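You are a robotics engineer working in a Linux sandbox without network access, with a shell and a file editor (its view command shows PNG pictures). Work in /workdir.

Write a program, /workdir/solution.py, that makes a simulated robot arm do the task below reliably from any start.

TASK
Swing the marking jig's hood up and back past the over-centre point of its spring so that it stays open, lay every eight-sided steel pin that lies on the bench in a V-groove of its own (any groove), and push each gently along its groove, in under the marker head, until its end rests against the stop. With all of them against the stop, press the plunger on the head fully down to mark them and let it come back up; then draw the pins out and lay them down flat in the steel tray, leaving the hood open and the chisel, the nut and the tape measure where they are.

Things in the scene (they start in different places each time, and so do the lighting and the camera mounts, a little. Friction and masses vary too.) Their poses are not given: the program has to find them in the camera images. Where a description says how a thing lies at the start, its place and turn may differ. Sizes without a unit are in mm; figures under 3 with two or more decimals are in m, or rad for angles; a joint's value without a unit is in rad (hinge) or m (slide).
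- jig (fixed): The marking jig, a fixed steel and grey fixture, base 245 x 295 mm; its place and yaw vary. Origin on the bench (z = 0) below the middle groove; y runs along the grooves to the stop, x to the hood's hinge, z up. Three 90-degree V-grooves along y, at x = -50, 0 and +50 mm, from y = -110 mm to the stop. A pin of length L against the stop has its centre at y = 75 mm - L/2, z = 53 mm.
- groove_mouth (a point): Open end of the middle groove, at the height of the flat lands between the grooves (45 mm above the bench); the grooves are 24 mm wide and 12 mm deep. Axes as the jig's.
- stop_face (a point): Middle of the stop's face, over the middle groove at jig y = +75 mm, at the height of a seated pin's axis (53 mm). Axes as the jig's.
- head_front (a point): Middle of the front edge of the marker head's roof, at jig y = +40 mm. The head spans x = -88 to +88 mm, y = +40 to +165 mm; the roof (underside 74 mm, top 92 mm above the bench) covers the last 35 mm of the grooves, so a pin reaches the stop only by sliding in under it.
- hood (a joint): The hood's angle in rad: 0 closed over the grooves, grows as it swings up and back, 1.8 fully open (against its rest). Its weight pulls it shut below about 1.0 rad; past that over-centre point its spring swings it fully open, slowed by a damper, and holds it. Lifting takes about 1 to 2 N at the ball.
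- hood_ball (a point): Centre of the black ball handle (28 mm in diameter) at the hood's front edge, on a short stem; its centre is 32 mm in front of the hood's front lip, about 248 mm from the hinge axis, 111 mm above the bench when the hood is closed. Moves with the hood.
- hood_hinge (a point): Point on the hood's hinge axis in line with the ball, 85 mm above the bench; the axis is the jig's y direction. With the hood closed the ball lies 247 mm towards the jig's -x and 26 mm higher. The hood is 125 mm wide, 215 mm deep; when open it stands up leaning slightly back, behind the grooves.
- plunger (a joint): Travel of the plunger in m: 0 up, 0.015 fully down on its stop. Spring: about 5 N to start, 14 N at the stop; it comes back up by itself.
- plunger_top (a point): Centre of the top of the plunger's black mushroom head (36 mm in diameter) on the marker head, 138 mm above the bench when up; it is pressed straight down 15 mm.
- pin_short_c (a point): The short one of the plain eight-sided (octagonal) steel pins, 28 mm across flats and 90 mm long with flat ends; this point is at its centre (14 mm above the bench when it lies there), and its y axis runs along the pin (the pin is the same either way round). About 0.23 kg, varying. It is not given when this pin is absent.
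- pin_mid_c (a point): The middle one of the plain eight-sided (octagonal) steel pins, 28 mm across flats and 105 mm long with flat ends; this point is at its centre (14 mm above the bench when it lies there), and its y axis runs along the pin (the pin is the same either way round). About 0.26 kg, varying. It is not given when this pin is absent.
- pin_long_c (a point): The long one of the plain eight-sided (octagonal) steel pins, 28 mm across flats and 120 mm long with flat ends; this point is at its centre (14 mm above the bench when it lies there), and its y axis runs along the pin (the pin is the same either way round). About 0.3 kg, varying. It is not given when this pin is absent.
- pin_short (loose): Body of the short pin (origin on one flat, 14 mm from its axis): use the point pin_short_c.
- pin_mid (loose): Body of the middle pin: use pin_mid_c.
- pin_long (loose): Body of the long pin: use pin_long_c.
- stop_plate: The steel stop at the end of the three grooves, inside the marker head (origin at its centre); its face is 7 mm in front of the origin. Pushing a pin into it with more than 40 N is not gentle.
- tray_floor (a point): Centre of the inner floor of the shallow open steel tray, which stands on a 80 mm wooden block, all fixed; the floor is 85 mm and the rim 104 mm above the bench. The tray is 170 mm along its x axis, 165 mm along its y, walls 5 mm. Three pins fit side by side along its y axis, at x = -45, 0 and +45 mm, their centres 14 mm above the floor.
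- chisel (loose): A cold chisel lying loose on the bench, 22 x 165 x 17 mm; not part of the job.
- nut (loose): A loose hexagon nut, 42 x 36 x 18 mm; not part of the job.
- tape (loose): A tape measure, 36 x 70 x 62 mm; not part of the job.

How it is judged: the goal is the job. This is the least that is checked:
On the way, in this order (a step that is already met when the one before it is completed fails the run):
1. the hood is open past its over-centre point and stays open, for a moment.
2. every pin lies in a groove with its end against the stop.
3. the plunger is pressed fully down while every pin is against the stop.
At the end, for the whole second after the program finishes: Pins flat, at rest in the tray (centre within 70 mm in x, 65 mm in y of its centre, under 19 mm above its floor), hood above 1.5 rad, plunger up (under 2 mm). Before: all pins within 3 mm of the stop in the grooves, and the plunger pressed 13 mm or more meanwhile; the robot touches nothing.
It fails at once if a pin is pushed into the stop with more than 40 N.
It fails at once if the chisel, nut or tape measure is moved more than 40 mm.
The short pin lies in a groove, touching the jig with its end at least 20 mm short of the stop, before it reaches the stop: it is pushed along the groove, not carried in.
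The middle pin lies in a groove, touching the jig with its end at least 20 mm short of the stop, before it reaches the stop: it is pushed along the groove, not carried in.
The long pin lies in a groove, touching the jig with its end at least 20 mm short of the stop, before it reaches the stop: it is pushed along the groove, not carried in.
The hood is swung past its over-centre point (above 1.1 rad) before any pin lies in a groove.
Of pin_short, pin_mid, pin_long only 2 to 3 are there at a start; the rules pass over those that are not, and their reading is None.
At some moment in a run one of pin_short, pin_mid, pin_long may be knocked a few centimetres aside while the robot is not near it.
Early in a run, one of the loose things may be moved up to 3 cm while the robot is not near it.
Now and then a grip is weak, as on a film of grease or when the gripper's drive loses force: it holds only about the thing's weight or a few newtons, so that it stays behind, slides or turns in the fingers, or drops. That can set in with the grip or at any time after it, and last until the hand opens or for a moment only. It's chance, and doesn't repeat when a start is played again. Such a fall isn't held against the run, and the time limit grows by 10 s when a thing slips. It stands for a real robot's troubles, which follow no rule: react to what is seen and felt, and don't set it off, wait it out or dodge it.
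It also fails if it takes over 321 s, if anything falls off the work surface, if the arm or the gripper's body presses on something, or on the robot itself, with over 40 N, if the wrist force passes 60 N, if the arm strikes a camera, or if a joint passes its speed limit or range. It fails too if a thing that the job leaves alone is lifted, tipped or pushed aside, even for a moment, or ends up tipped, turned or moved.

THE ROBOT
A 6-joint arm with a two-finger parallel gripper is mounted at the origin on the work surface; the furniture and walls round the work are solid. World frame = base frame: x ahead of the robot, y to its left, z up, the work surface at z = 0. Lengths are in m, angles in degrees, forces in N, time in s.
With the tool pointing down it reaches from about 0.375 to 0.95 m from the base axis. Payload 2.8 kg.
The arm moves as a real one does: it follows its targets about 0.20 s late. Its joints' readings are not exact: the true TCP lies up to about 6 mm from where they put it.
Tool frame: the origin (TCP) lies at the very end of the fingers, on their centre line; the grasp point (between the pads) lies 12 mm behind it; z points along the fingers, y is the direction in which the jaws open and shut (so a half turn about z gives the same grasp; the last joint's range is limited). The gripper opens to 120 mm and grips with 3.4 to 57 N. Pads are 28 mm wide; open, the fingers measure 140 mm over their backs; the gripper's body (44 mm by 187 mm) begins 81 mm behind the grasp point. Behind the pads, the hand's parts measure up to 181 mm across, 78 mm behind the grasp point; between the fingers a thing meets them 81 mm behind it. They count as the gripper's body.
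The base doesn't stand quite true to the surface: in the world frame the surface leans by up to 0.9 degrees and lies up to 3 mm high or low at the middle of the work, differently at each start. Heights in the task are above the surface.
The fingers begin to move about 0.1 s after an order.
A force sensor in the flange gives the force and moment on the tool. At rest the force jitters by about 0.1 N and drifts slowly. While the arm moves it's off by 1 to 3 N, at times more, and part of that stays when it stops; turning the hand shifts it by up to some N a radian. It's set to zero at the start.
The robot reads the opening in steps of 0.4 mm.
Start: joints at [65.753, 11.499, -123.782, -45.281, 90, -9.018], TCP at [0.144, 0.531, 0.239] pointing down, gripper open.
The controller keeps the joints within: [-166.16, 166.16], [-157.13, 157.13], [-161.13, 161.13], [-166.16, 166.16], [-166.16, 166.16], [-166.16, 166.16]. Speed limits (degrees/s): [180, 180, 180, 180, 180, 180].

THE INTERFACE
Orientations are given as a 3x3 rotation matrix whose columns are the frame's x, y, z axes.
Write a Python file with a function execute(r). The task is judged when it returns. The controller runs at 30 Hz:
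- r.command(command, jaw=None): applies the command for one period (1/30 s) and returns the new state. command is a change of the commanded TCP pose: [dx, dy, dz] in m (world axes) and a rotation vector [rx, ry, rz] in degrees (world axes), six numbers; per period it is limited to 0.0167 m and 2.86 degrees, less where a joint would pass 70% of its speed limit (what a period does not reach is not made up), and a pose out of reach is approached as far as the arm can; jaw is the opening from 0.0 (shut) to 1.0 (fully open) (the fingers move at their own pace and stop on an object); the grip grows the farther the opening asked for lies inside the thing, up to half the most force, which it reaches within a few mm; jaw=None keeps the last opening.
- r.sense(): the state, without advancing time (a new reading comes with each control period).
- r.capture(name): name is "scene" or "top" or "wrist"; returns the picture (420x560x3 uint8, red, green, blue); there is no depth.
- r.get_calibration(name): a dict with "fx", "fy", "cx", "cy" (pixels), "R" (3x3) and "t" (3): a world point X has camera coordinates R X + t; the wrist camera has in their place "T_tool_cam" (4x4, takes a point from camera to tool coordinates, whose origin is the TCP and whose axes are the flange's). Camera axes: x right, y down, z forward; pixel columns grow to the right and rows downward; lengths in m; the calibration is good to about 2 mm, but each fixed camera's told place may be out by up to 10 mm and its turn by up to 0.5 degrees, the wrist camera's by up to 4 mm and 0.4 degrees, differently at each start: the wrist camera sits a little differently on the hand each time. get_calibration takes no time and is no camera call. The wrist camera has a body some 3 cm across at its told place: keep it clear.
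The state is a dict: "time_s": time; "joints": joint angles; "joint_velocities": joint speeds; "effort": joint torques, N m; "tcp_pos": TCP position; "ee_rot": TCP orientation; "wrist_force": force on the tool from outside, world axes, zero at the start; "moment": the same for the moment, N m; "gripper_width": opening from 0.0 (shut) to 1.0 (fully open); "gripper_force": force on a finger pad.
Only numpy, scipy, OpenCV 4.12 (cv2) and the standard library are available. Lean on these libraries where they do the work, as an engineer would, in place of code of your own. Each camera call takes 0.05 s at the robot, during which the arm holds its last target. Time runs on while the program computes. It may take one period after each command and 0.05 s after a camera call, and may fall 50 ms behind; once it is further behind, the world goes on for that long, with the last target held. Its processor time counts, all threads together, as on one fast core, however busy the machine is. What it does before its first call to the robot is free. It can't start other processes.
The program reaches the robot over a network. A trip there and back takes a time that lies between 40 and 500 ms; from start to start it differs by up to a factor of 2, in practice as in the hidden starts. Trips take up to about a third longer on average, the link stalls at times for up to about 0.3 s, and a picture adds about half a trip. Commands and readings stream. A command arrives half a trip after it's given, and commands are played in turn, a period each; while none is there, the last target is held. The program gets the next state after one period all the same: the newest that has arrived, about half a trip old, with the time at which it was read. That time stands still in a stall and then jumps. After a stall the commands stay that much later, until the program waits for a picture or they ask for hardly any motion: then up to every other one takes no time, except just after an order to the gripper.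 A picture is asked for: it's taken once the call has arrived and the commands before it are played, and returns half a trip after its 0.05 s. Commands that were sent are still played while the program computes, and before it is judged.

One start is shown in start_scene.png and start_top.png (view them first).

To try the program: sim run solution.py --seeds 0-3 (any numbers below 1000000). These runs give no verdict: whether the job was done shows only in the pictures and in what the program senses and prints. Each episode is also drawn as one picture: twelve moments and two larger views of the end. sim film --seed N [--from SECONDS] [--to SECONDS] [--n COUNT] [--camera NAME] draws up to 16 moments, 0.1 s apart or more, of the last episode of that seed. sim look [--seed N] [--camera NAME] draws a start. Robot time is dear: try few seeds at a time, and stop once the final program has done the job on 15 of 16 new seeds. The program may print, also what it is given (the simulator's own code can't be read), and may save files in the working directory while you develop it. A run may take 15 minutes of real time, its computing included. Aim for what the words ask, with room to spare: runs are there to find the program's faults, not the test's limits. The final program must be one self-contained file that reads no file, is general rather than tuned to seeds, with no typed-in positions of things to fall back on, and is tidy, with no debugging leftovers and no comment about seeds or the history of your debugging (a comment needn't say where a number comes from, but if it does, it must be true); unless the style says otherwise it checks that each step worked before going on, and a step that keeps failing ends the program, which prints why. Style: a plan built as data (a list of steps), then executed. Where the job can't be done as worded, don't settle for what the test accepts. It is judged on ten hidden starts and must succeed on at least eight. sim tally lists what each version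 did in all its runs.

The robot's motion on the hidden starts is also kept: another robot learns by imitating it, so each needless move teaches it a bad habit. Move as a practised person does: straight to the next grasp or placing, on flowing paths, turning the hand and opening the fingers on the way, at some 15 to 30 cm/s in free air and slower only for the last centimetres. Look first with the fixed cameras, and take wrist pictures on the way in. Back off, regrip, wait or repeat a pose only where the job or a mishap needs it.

View /workdir/start_scene.png

View /workdir/start_top.png

```bash
cd /workdir; ls -la; sim --help; sim run --help; sim film --help; sim look --help; nproc; python3 -V
```

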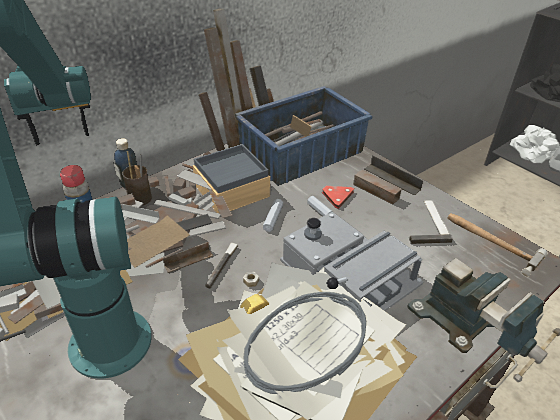

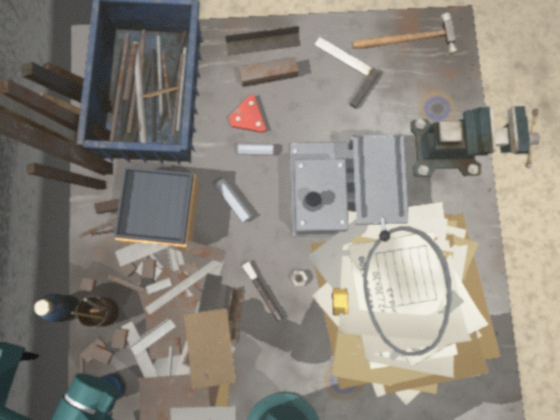

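```text
total 744
drwxr-xr-x  3 agent agent   4096 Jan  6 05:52 .
drwxr-xr-x 23 root  root    4096 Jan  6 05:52 ..
drwxr-xr-x  2 agent agent   4096 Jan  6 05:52 pics
-rw-r--r--  1 agent agent 400576 Jan  1  1970 start_scene.png
-rw-r--r--  1 agent agent 344329 Jan  1  1970 start_top.png
usage: sim [-h] {run,look,film,tally} ...

positional arguments:
  {run,look,film,tally}

options:
  -h, --help            show this help message and exit
usage: sim run [-h] [--seeds SEEDS] [--film] program

positional arguments:
  program

options:
  -h, --help     show this help message and exit
  --seeds SEEDS
  --film
usage: sim film [-h] [--seed SEED] [--from START] [--to STOP] [--n N]
                [--camera CAMERA]

options:
  -h, --help       show this help message and exit
  --seed SEED
  --from START
  --to STOP
  --n N
  --camera CAMERA
usage: sim look [-h] [--seed SEED] [--camera CAMERA]

options:
  -h, --help       show this help message and exit
  --seed SEED
  --camera CAMERA
4
Python 3.13.15
```

```bash
cd /workdir; for s in 0 1 2 3; do sim look --seed $s; done; sim look --seed 0 --camera wrist; ls -la pics; sim tally; python3 -c "import cv2,scipy,numpy;print(cv2.__version__,scipy.__version__,numpy.__version__)"; pip list 2>/dev/null
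```

```text
picture: /workdir/pics/look_1.png
picture: /workdir/pics/look_2.png
picture: /workdir/pics/look_3.png
picture: /workdir/pics/look_4.png
picture: /workdir/pics/look_5.png
total 1872
drwxr-xr-x 2 agent agent   4096 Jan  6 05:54 .
drwxr-xr-x 3 agent agent   4096 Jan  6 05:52 ..
-rw-r--r-- 1 agent agent 386956 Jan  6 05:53 look_1.png
-rw-r--r-- 1 agent agent 400058 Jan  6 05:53 look_2.png
-rw-r--r-- 1 agent agent 398152 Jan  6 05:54 look_3.png
-rw-r--r-- 1 agent agent 392743 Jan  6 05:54 look_4.png
-rw-r--r-- 1 agent agent 323280 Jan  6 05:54 look_5.png
no runs yet
4.12.0 1.16.1 2.3.5
```

```bash
cd /workdir; mkdir -p data dev; cat > dev/cap.py <<'E'
import numpy as np, pickle, time, os, glob
def execute(r):
    d={}
    s=r.sense(); d['s']=s
    for n in ('top','scene','wrist'):
        d[n]=r.capture(n); d['c'+n]=r.get_calibration(n)
    d['top2']=r.capture('top')
    print(s, r.sense()['time_s'])
    for n in ('top','scene','wrist'): print(n,d['c'+n])
    k=len(glob.glob('/workdir/data/start_*.pkl'))
    pickle.dump(d,open('/workdir/data/start_%d_%d.pkl'%(time.time()*100,os.getpid()),'wb'))
    print(os.getcwd())
E
time sim run dev/cap.py --seeds 0-1; ls data pics
```

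View /workdir/pics/look_5.png

```text
seed 0: ran (2.08 s)
  peaks (forces smoothed over 0.04 s; joint_speed as a share of its limit): {'wrist_N': 1.04, 'joint_speed': 0.01}
  printed:
    {'time_s': 0.0, 'joints': array([  65.7516948 ,   11.78700347, -124.16545279,  -45.00566481,
             90.00037325,   -9.02084112]), 'joint_velocities': array([ 0.0242056 ,  0.80564995, -1.51850868,  0.94605252, -0.22684932,
            0.0083128 ]), 'effort': array([-1.01156157e-01, -2.33345970e+01,  1.51740955e+01, -3.80211553e+00,
            5.94130113e-03,  1.88775390e-03]), 'tcp_pos': array([0.14240214, 0.52611256, 0.23178855]), 'ee_rot': array([[ 0.26259635,  0.96488187, -0.00679216],
           [ 0.96476778, -0.26267133, -0.01506337],
           [-0.01631848, -0.00259727, -0.99986347]]), 'wrist_force': array([0., 0., 0.]), 'moment': array([-4.75420733e-05, -6.68932160e-04,  4.04644020e-04]), 'gripper_force': 0.0, 'gripper_width': 0.9997834776815455} 0.7417
    top {'fx': 559.3879570231654, 'fy': 559.3879570231654, 'cx': 275.93831605428966, 'cy': 213.32055809677908, 'R': array([[-2.23633909e-04, -9.99978902e-01, -6.49197726e-03],
           [-9.88357567e-01,  1.20877250e-03, -1.52144206e-01],
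           [ 1.52148844e-01,  6.38237024e-03, -9.88336984e-01]]), 't': array([0.03371703, 0.52476183, 1.34450216])}
    scene {'fx': 500.285359971741, 'fy': 500.285359971741, 'cx': 278.69558744589426, 'cy': 208.5820595379527, 'R': array([[ 0.77258566, -0.63398344, -0.03429861],
           [-0.43173313, -0.48497434, -0.76053034],
           [ 0.46552969,  0.60238268, -0.64839588]]), 't': array([-0.36897676,  0.2947284 ,  1.15942797])}
    wrist {'fx': 341.71689382498244, 'fy': 341.71689382498244, 'cx': 282.2734240920984, 'cy': 209.25967989628384, 'T_tool_cam': array([[-5.96962444e-04, -9.60725430e-01, -2.77500075e-01,
             7.84770776e-02],
           [ 9.99999256e-01, -2.78277272e-04, -1.18779769e-03,
            -2.53634418e-02],
           [ 1.06392548e-03, -2.77500578e-01,  9.60724881e-01,
            -1.62095025e-01],
           [ 0.00000000e+00,  0.00000000e+00,  0.00000000e+00,
             1.00000000e+00]])}
    /workdir
seed 1: ran (2.38 s)
  peaks (forces smoothed over 0.04 s; joint_speed as a share of its limit): {'wrist_N': 1.05, 'joint_speed': 0.01}
  printed:
    {'time_s': 0.0, 'joints': array([  65.75797576,   11.78415262, -124.17147272,  -45.00711915,
             90.00287123,   -9.01778061]), 'joint_velocities': array([-0.13790512,  0.91650453, -1.4926234 ,  0.99330964,  0.16577679,
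            0.18753958]), 'effort': array([-3.20001464e-01, -2.30151871e+01,  1.53574911e+01, -3.81061229e+00,
            4.63941835e-03,  4.65687156e-03]), 'tcp_pos': array([0.14231752, 0.52609382, 0.23177276]), 'ee_rot': array([[ 0.26254197,  0.96489631, -0.00684255],
           [ 0.96478219, -0.26261781, -0.0150735 ],
           [-0.01634134, -0.00264414, -0.99986298]]), 'wrist_force': array([0., 0., 0.]), 'moment': array([0.0077533 , 0.00516857, 0.00292153]), 'gripper_force': 0.0, 'gripper_width': 0.9997834776815455} 1.0083
    top {'fx': 559.3879570231654, 'fy': 559.3879570231654, 'cx': 275.93831605428966, 'cy': 213.32055809677908, 'R': array([[-0.01899014, -0.99981615,  0.00265323],
           [-0.993057  ,  0.0185535 , -0.11616181],
           [ 0.11609122, -0.00484074, -0.99322676]]), 't': array([0.03070019, 0.48584315, 1.3533626 ])}
    scene {'fx': 500.285359971741, 'fy': 500.285359971741, 'cx': 278.69558744589426, 'cy': 208.5820595379527, 'R': array([[ 0.77902374, -0.62686652, -0.01266392],
           [-0.41802123, -0.50422037, -0.7556587 ],
           [ 0.46731174,  0.59396985, -0.65484315]]), 't': array([-0.38856332,  0.31144673,  1.13549566])}
    wrist {'fx': 341.71689382498244, 'fy': 341.71689382498244, 'cx': 282.2734240920984, 'cy': 209.25967989628384, 'T_tool_cam': array([[-5.96962444e-04, -9.60725430e-01, -2.77500075e-01,
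             7.84774206e-02],
           [ 9.99999256e-01, -2.78277272e-04, -1.18779769e-03,
            -2.53656633e-02],
           [ 1.06392548e-03, -2.77500578e-01,  9.60724881e-01,
            -1.62099011e-01],
           [ 0.00000000e+00,  0.00000000e+00,  0.00000000e+00,
             1.00000000e+00]])}
    /workdir
2 run
data:
start_179921488790_956.pkl
start_179921488990_957.pkl

pics:
look_1.png
look_2.png
look_3.png
look_4.png
look_5.png

real	0m15.253s
user	0m0.026s
sys	0m0.029s
```

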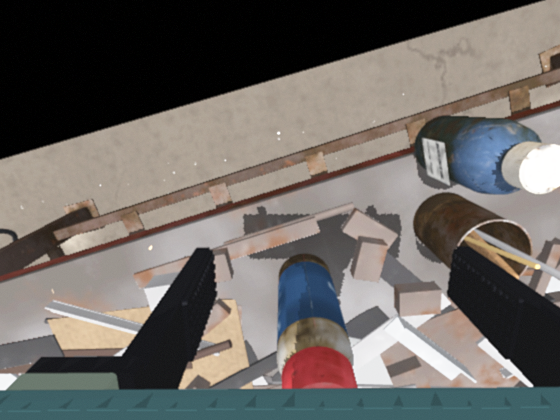

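```bash
cd /workdir; rm data/*; cat > dev/cap.py <<'E'
import numpy as np, pickle, time, os, glob
def execute(r):
    d={}
    s=r.sense(); d['s']=s
    for n in ('top','scene'):
        d[n]=r.capture(n); d['c'+n]=r.get_calibration(n)
    fn='/workdir/data/start_%d_%d.pkl'%(time.time()*100,os.getpid())
    pickle.dump(d,open(fn,'wb'))
    print(fn)
E
time sim run dev/cap.py --seeds 0-23 > dev/cap.log; python3 - <<'E'
import re,os
t=open('/workdir/dev/cap.log').read()
for s,f in re.findall(r'seed (\d+):.*?(/workdir/data/\S+)',t,re.S): os.rename(f,'/workdir/data/s%s.pkl'%s)
import pickle,cv2,numpy as np
for n in ('top','scene'):
  for b in range(2):
    ims=[pickle.load(open('/workdir/data/s%d.pkl'%i,'rb'))[n][:,:,::-1] for i in range(b*12,b*12+12)]
    cv2.imwrite('/workdir/pics/m_%s%d.png'%(n,b),np.vstack([np.hstack(ims[i*3:i*3+3]) for i in range(4)]))
E
```

View /workdir/pics/m_top0.png

View /workdir/pics/m_top1.png

View /workdir/pics/m_scene0.png

```text

real	1m47.399s
user	0m0.060s
sys	0m0.005s
```

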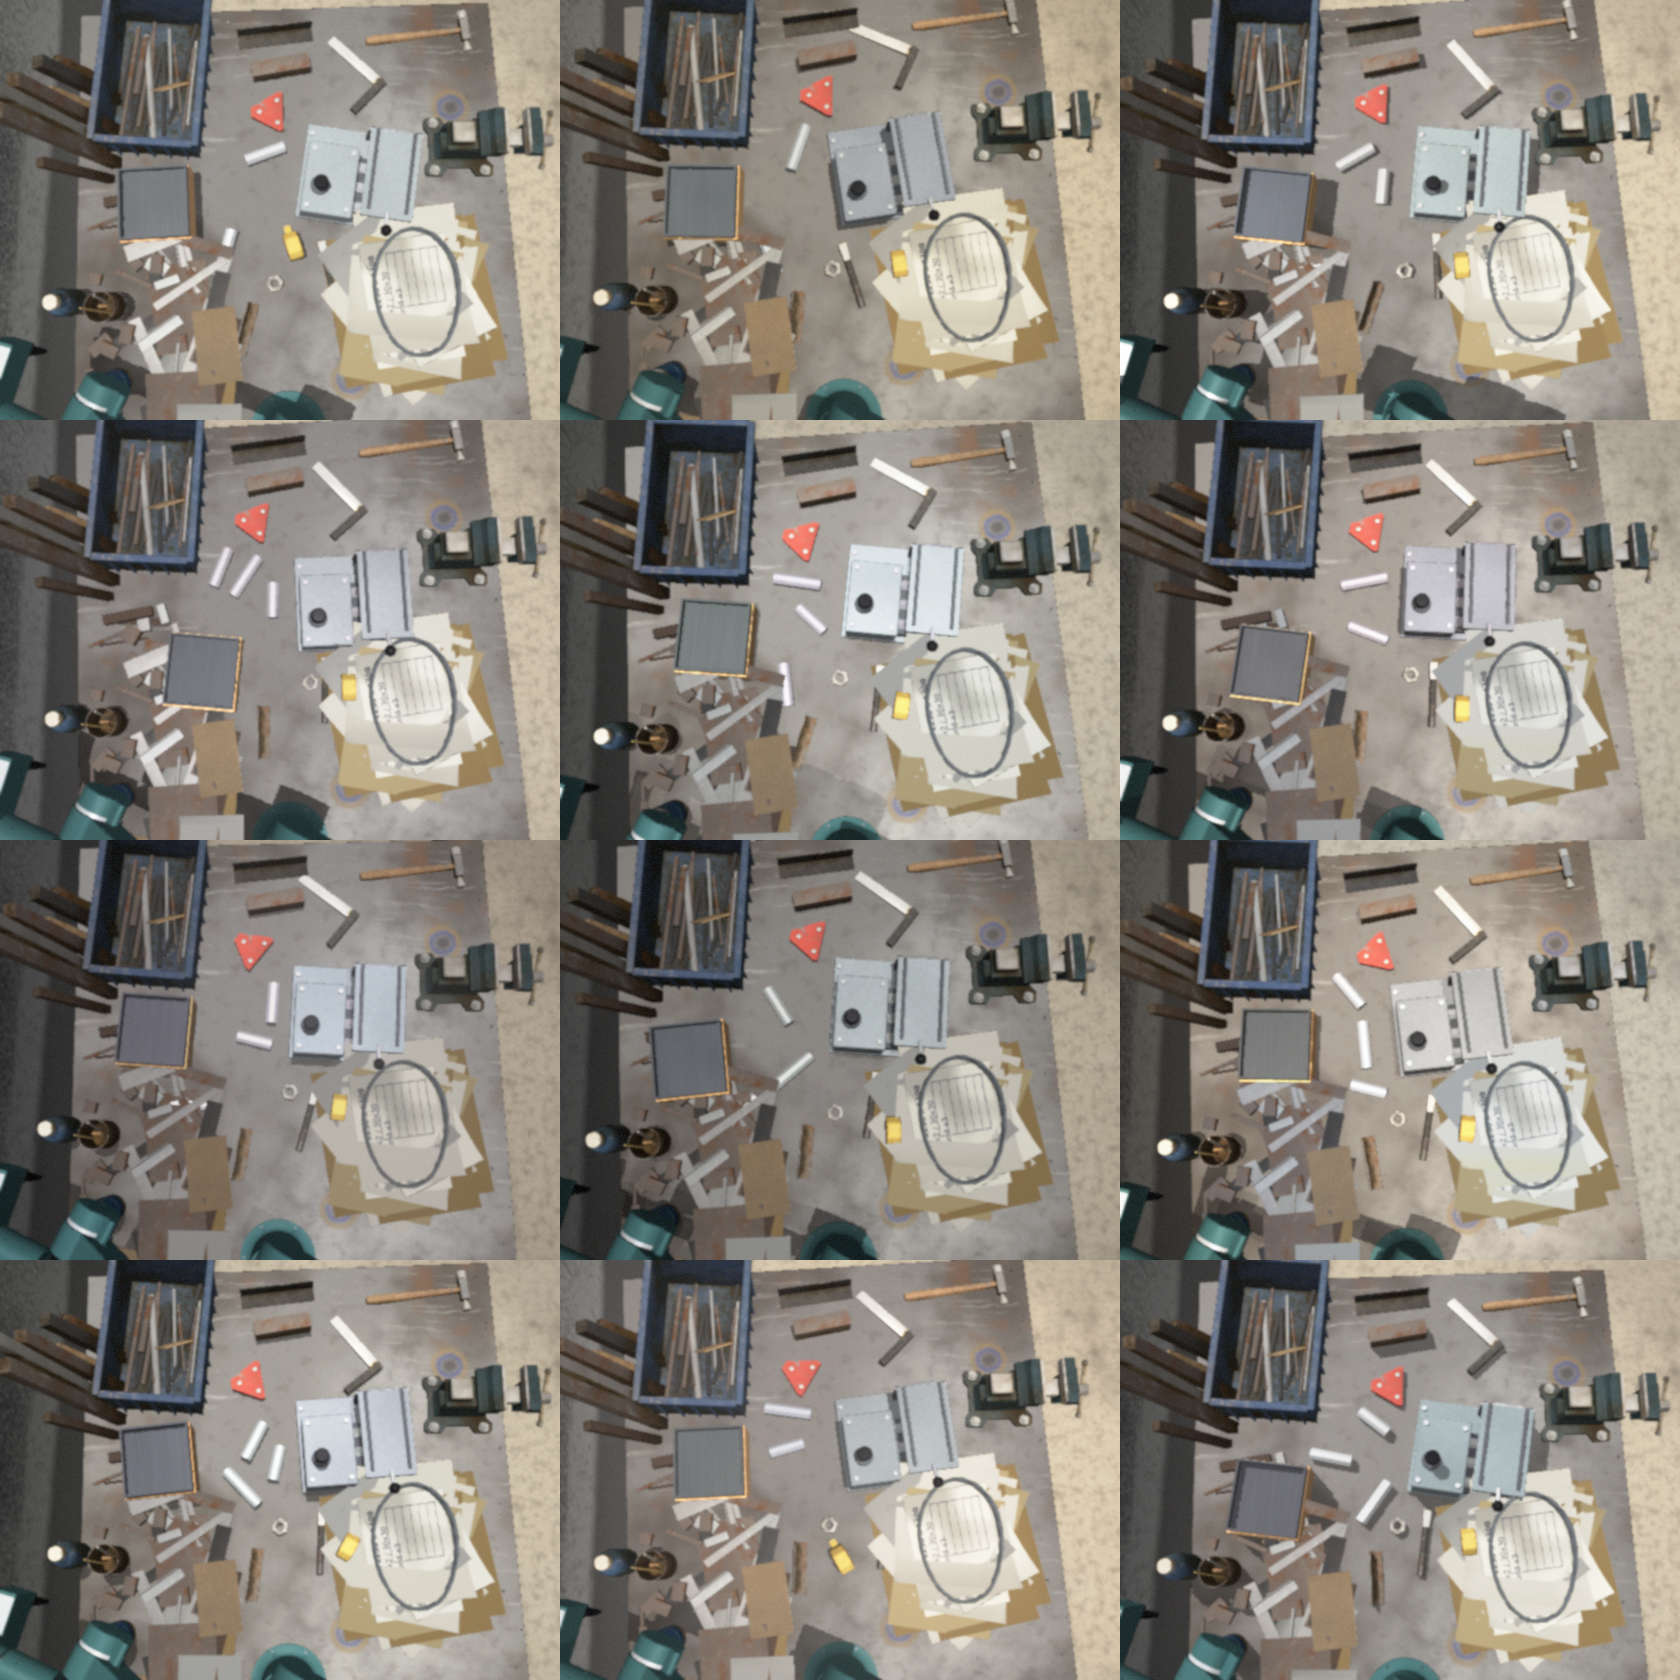

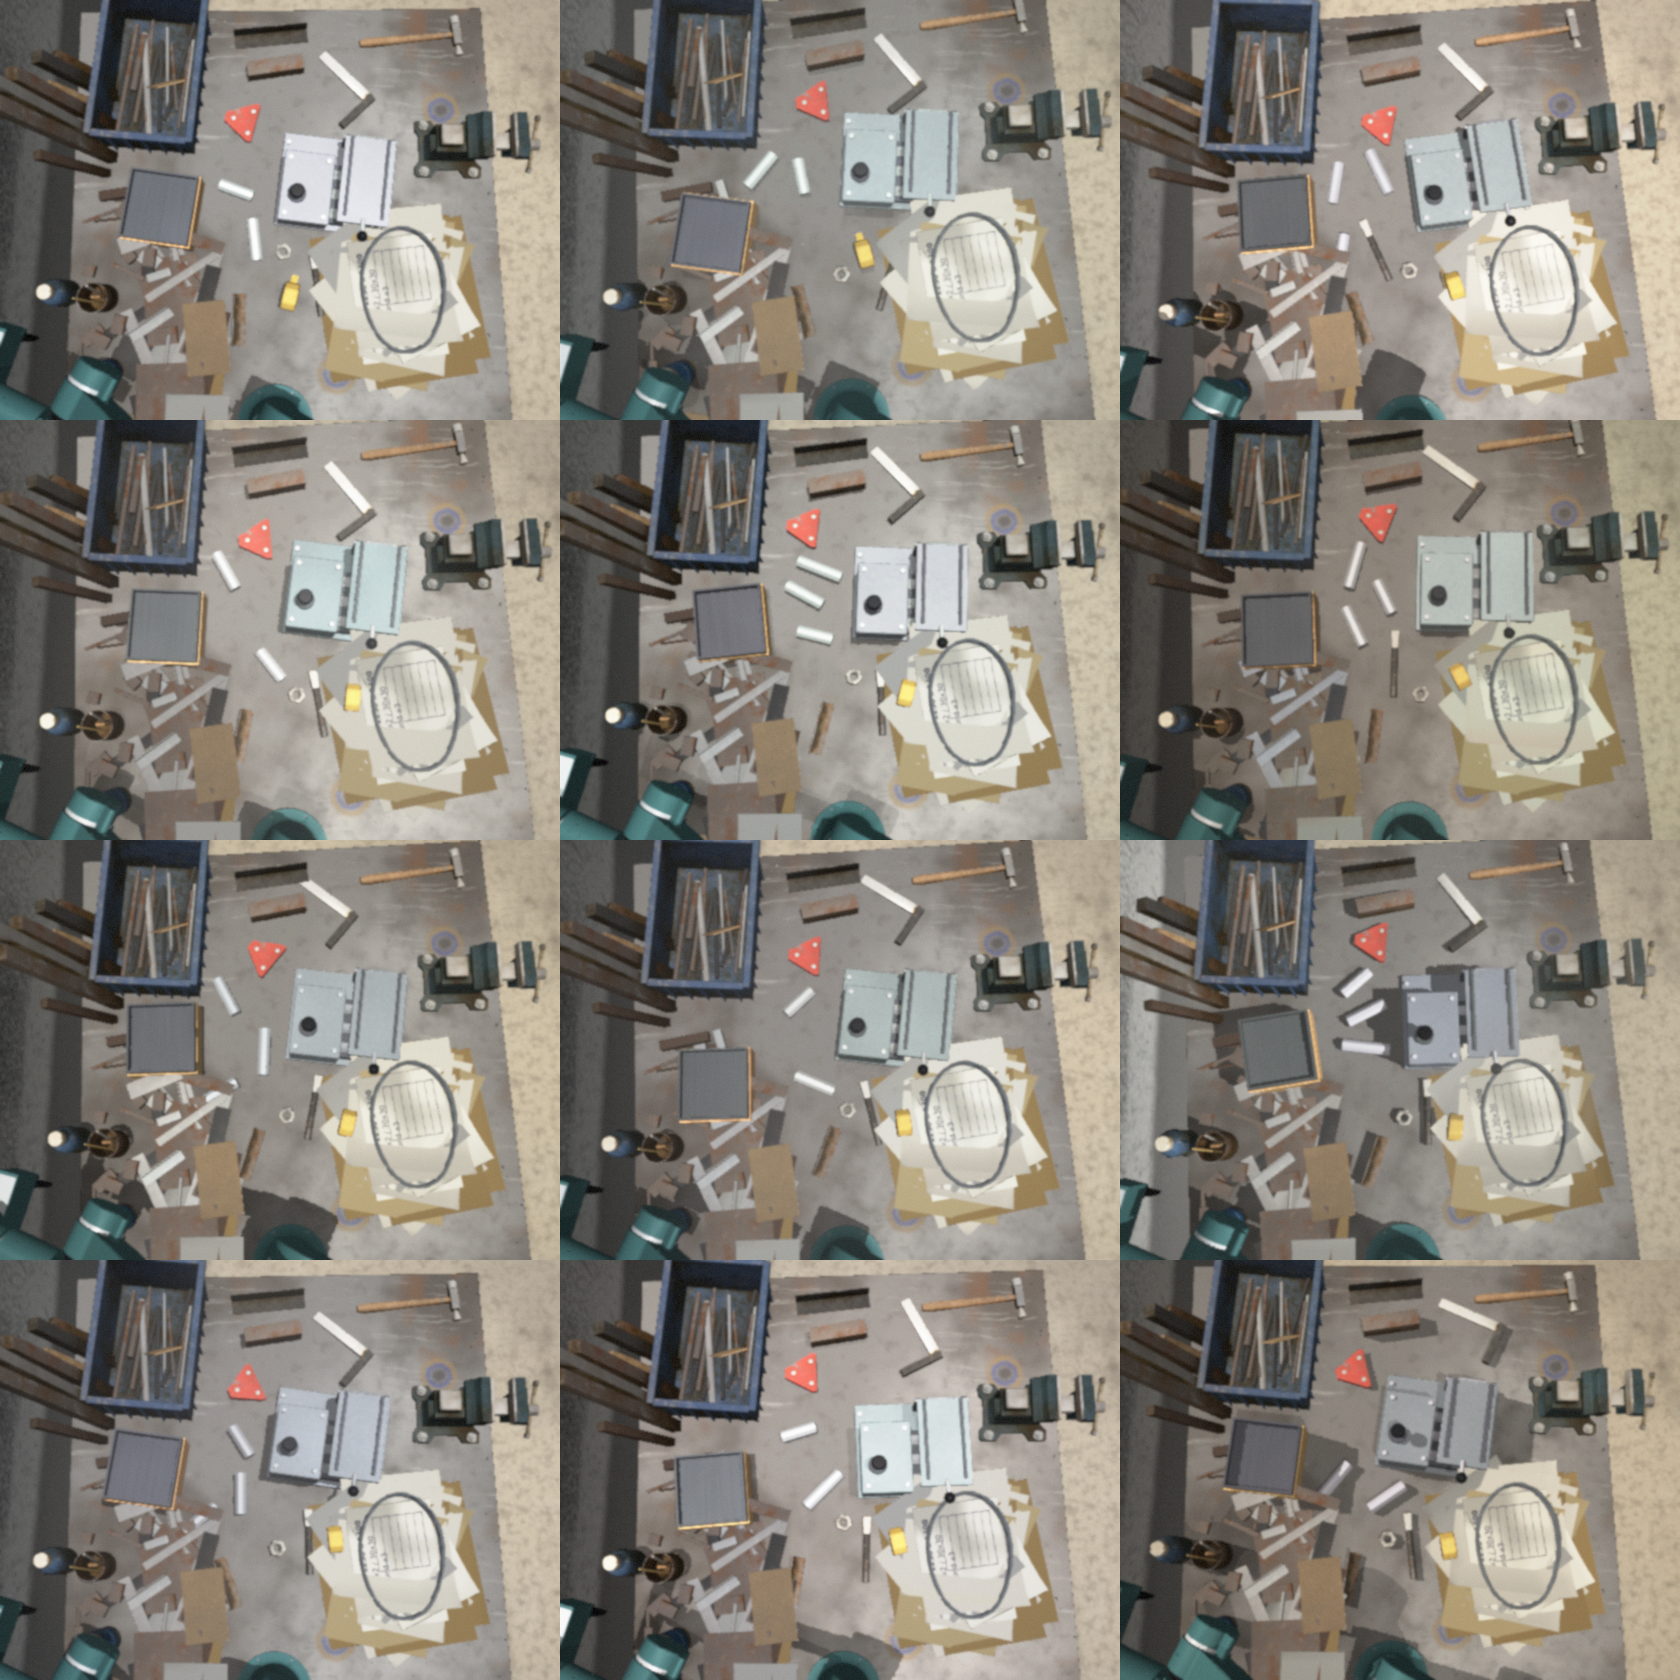

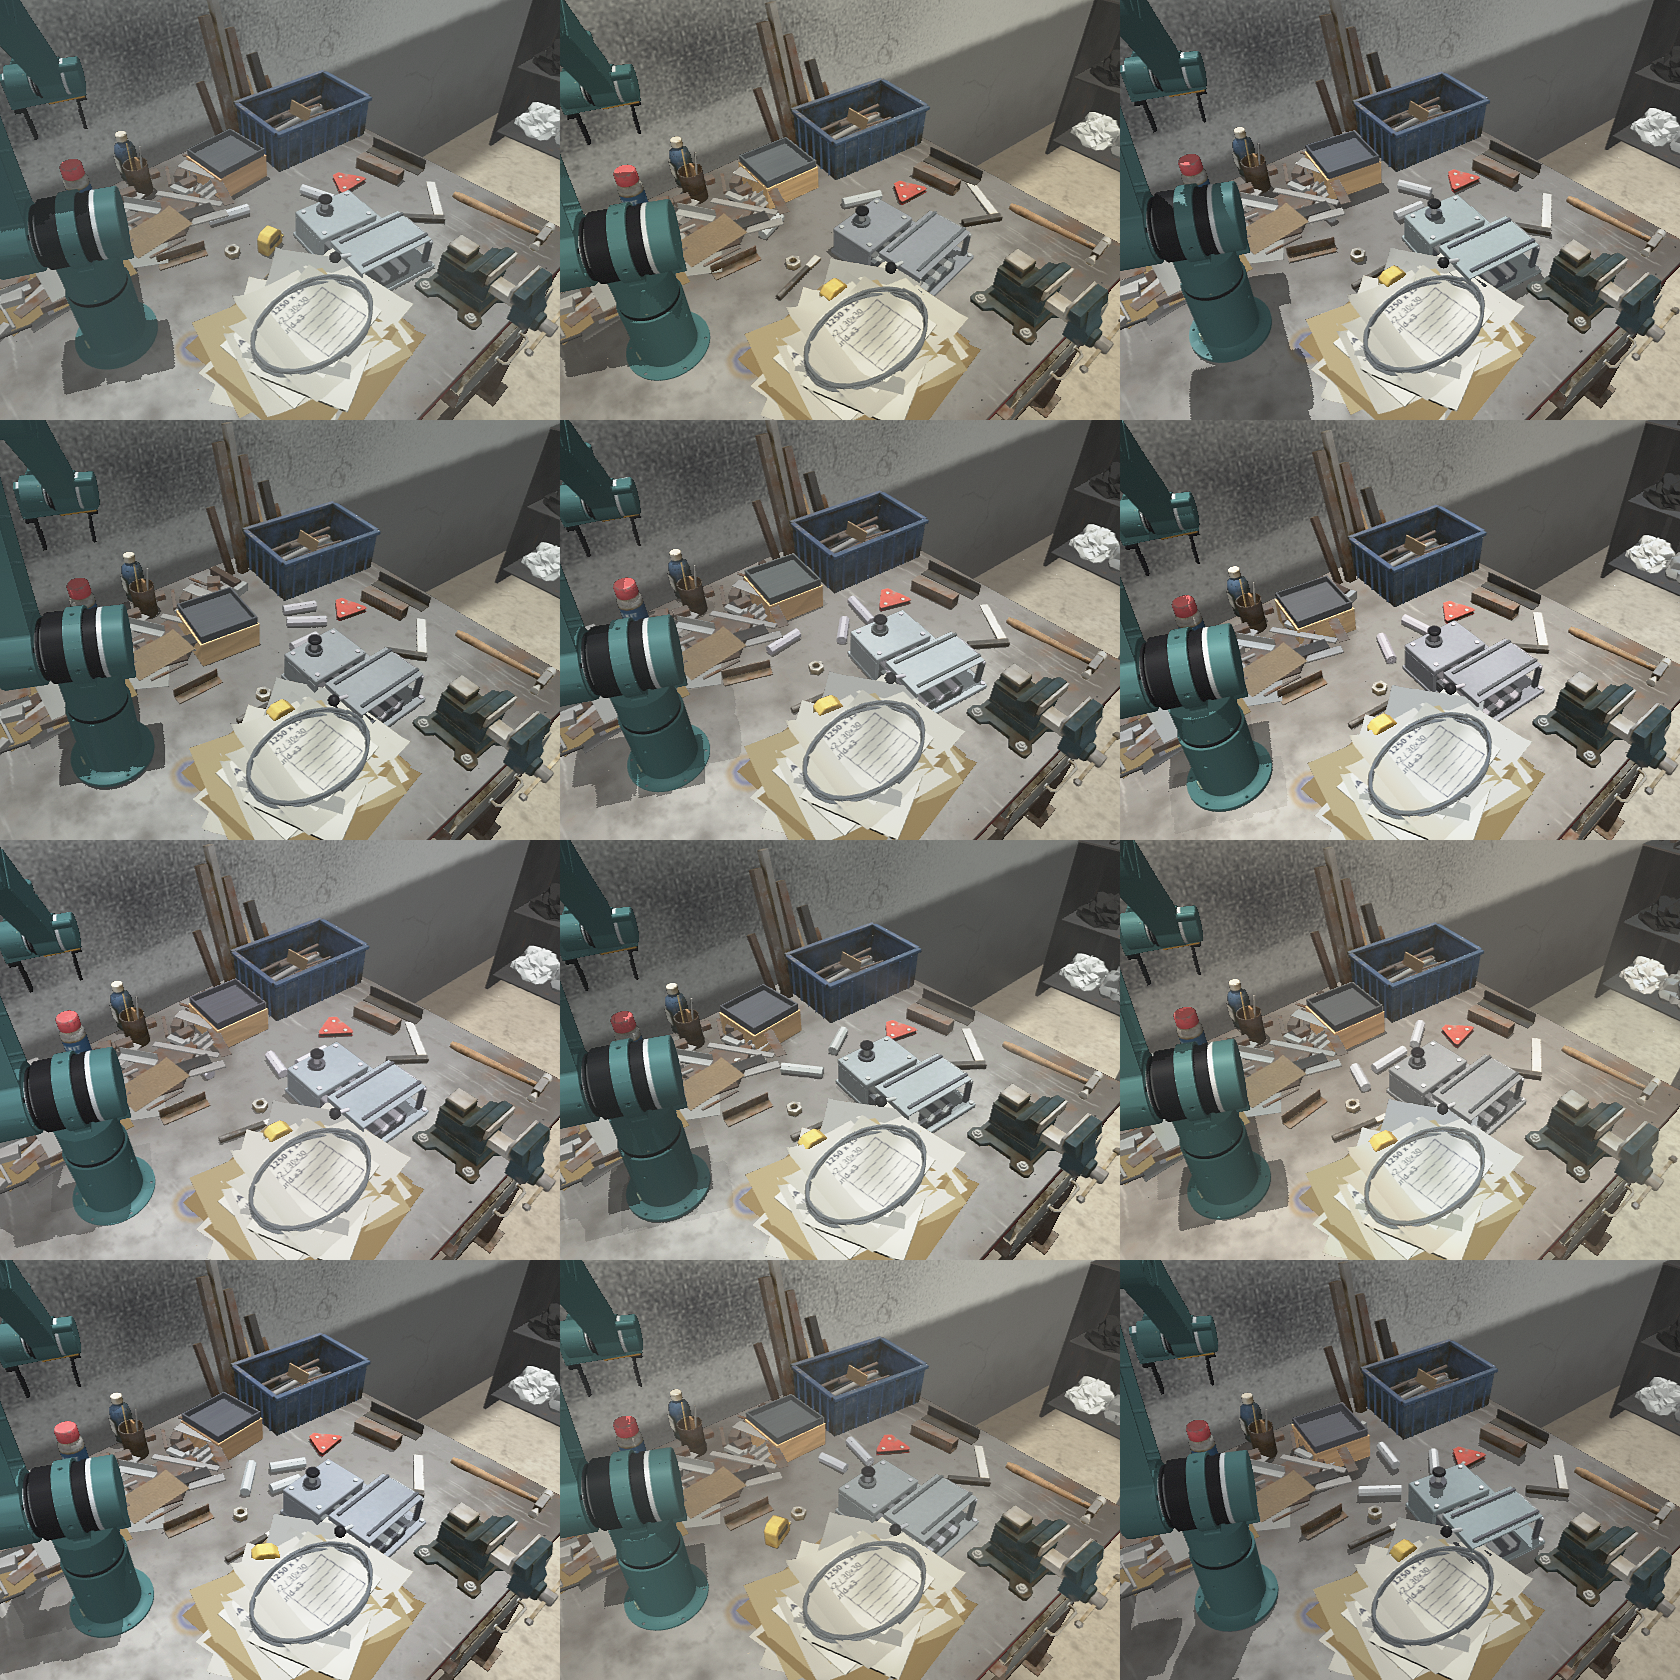

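```bash
cd /workdir; cat > dev/util.py <<'E'
import pickle,cv2,numpy as np
def load(i): return pickle.load(open('/workdir/data/s%d.pkl'%i,'rb'))
def proj(c,P):
    P=np.asarray(P,float); q=P@c['R'].T+c['t']
    return np.stack([c['fx']*q[...,0]/q[...,2]+c['cx'],c['fy']*q[...,1]/q[...,2]+c['cy']],-1)
def back(c,uv,z):
    d=c['R'].T@np.array([(uv[0]-c['cx'])/c['fx'],(uv[1]-c['cy'])/c['fy'],1]); o=-c['R'].T@c['t']
    return o+d*(z-o[2])/d[2]
def ortho(im,c,x0,x1,y0,y1,z,res):
    xs=np.arange(x1,x0,-res); ys=np.arange(y1,y0,-res)
    X,Y=np.meshgrid(xs,ys,indexing='ij')
    uv=proj(c,np.stack([X,Y,np.full_like(X,z)],-1)).astype(np.float32)
    return cv2.remap(im,uv[...,0],uv[...,1],cv2.INTER_CUBIC)
def save(n,im): cv2.imwrite('/workdir/pics/'+n+'.png',np.ascontiguousarray(im[:,:,::-1]))
def grid(ims,n):
    ims=list(ims)
    while len(ims)%n: ims.append(np.zeros_like(ims[0]))
    return np.vstack([np.hstack(ims[i:i+n]) for i in range(0,len(ims),n)])
E
cd dev; python3 - <<'E'
from util import *
ims=[]
for i in (0,1,4,14,18,21,23,7):
    d=load(i)
    for n in('top','scene'):
        im=ortho(d[n],d['c'+n],0.25,0.60,0.0,0.35,0.02,0.0008); cv2.putText(im,str(i),(5,25),0,1,(255,0,0),2); ims.append(im)
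save('z',grid(ims,4))
d=load(0)
for n in('top','scene'): print(-d['c'+n]['R'].T@d['c'+n]['t'])
print(back(d['ctop'],(321,183),.138),back(d['ctop'],(386,230),.111),back(d['ctop'],(157,203),.1))
E
```

View /workdir/pics/z.png

```text
[0.31409542 0.02450089 1.40887958]
[-0.12743798 -0.78940877  0.96326281]
[ 0.58068734 -0.07171034  0.138     ] [ 0.47419693 -0.22397948  0.111     ] [0.54076225 0.31573261 0.1       ]
```

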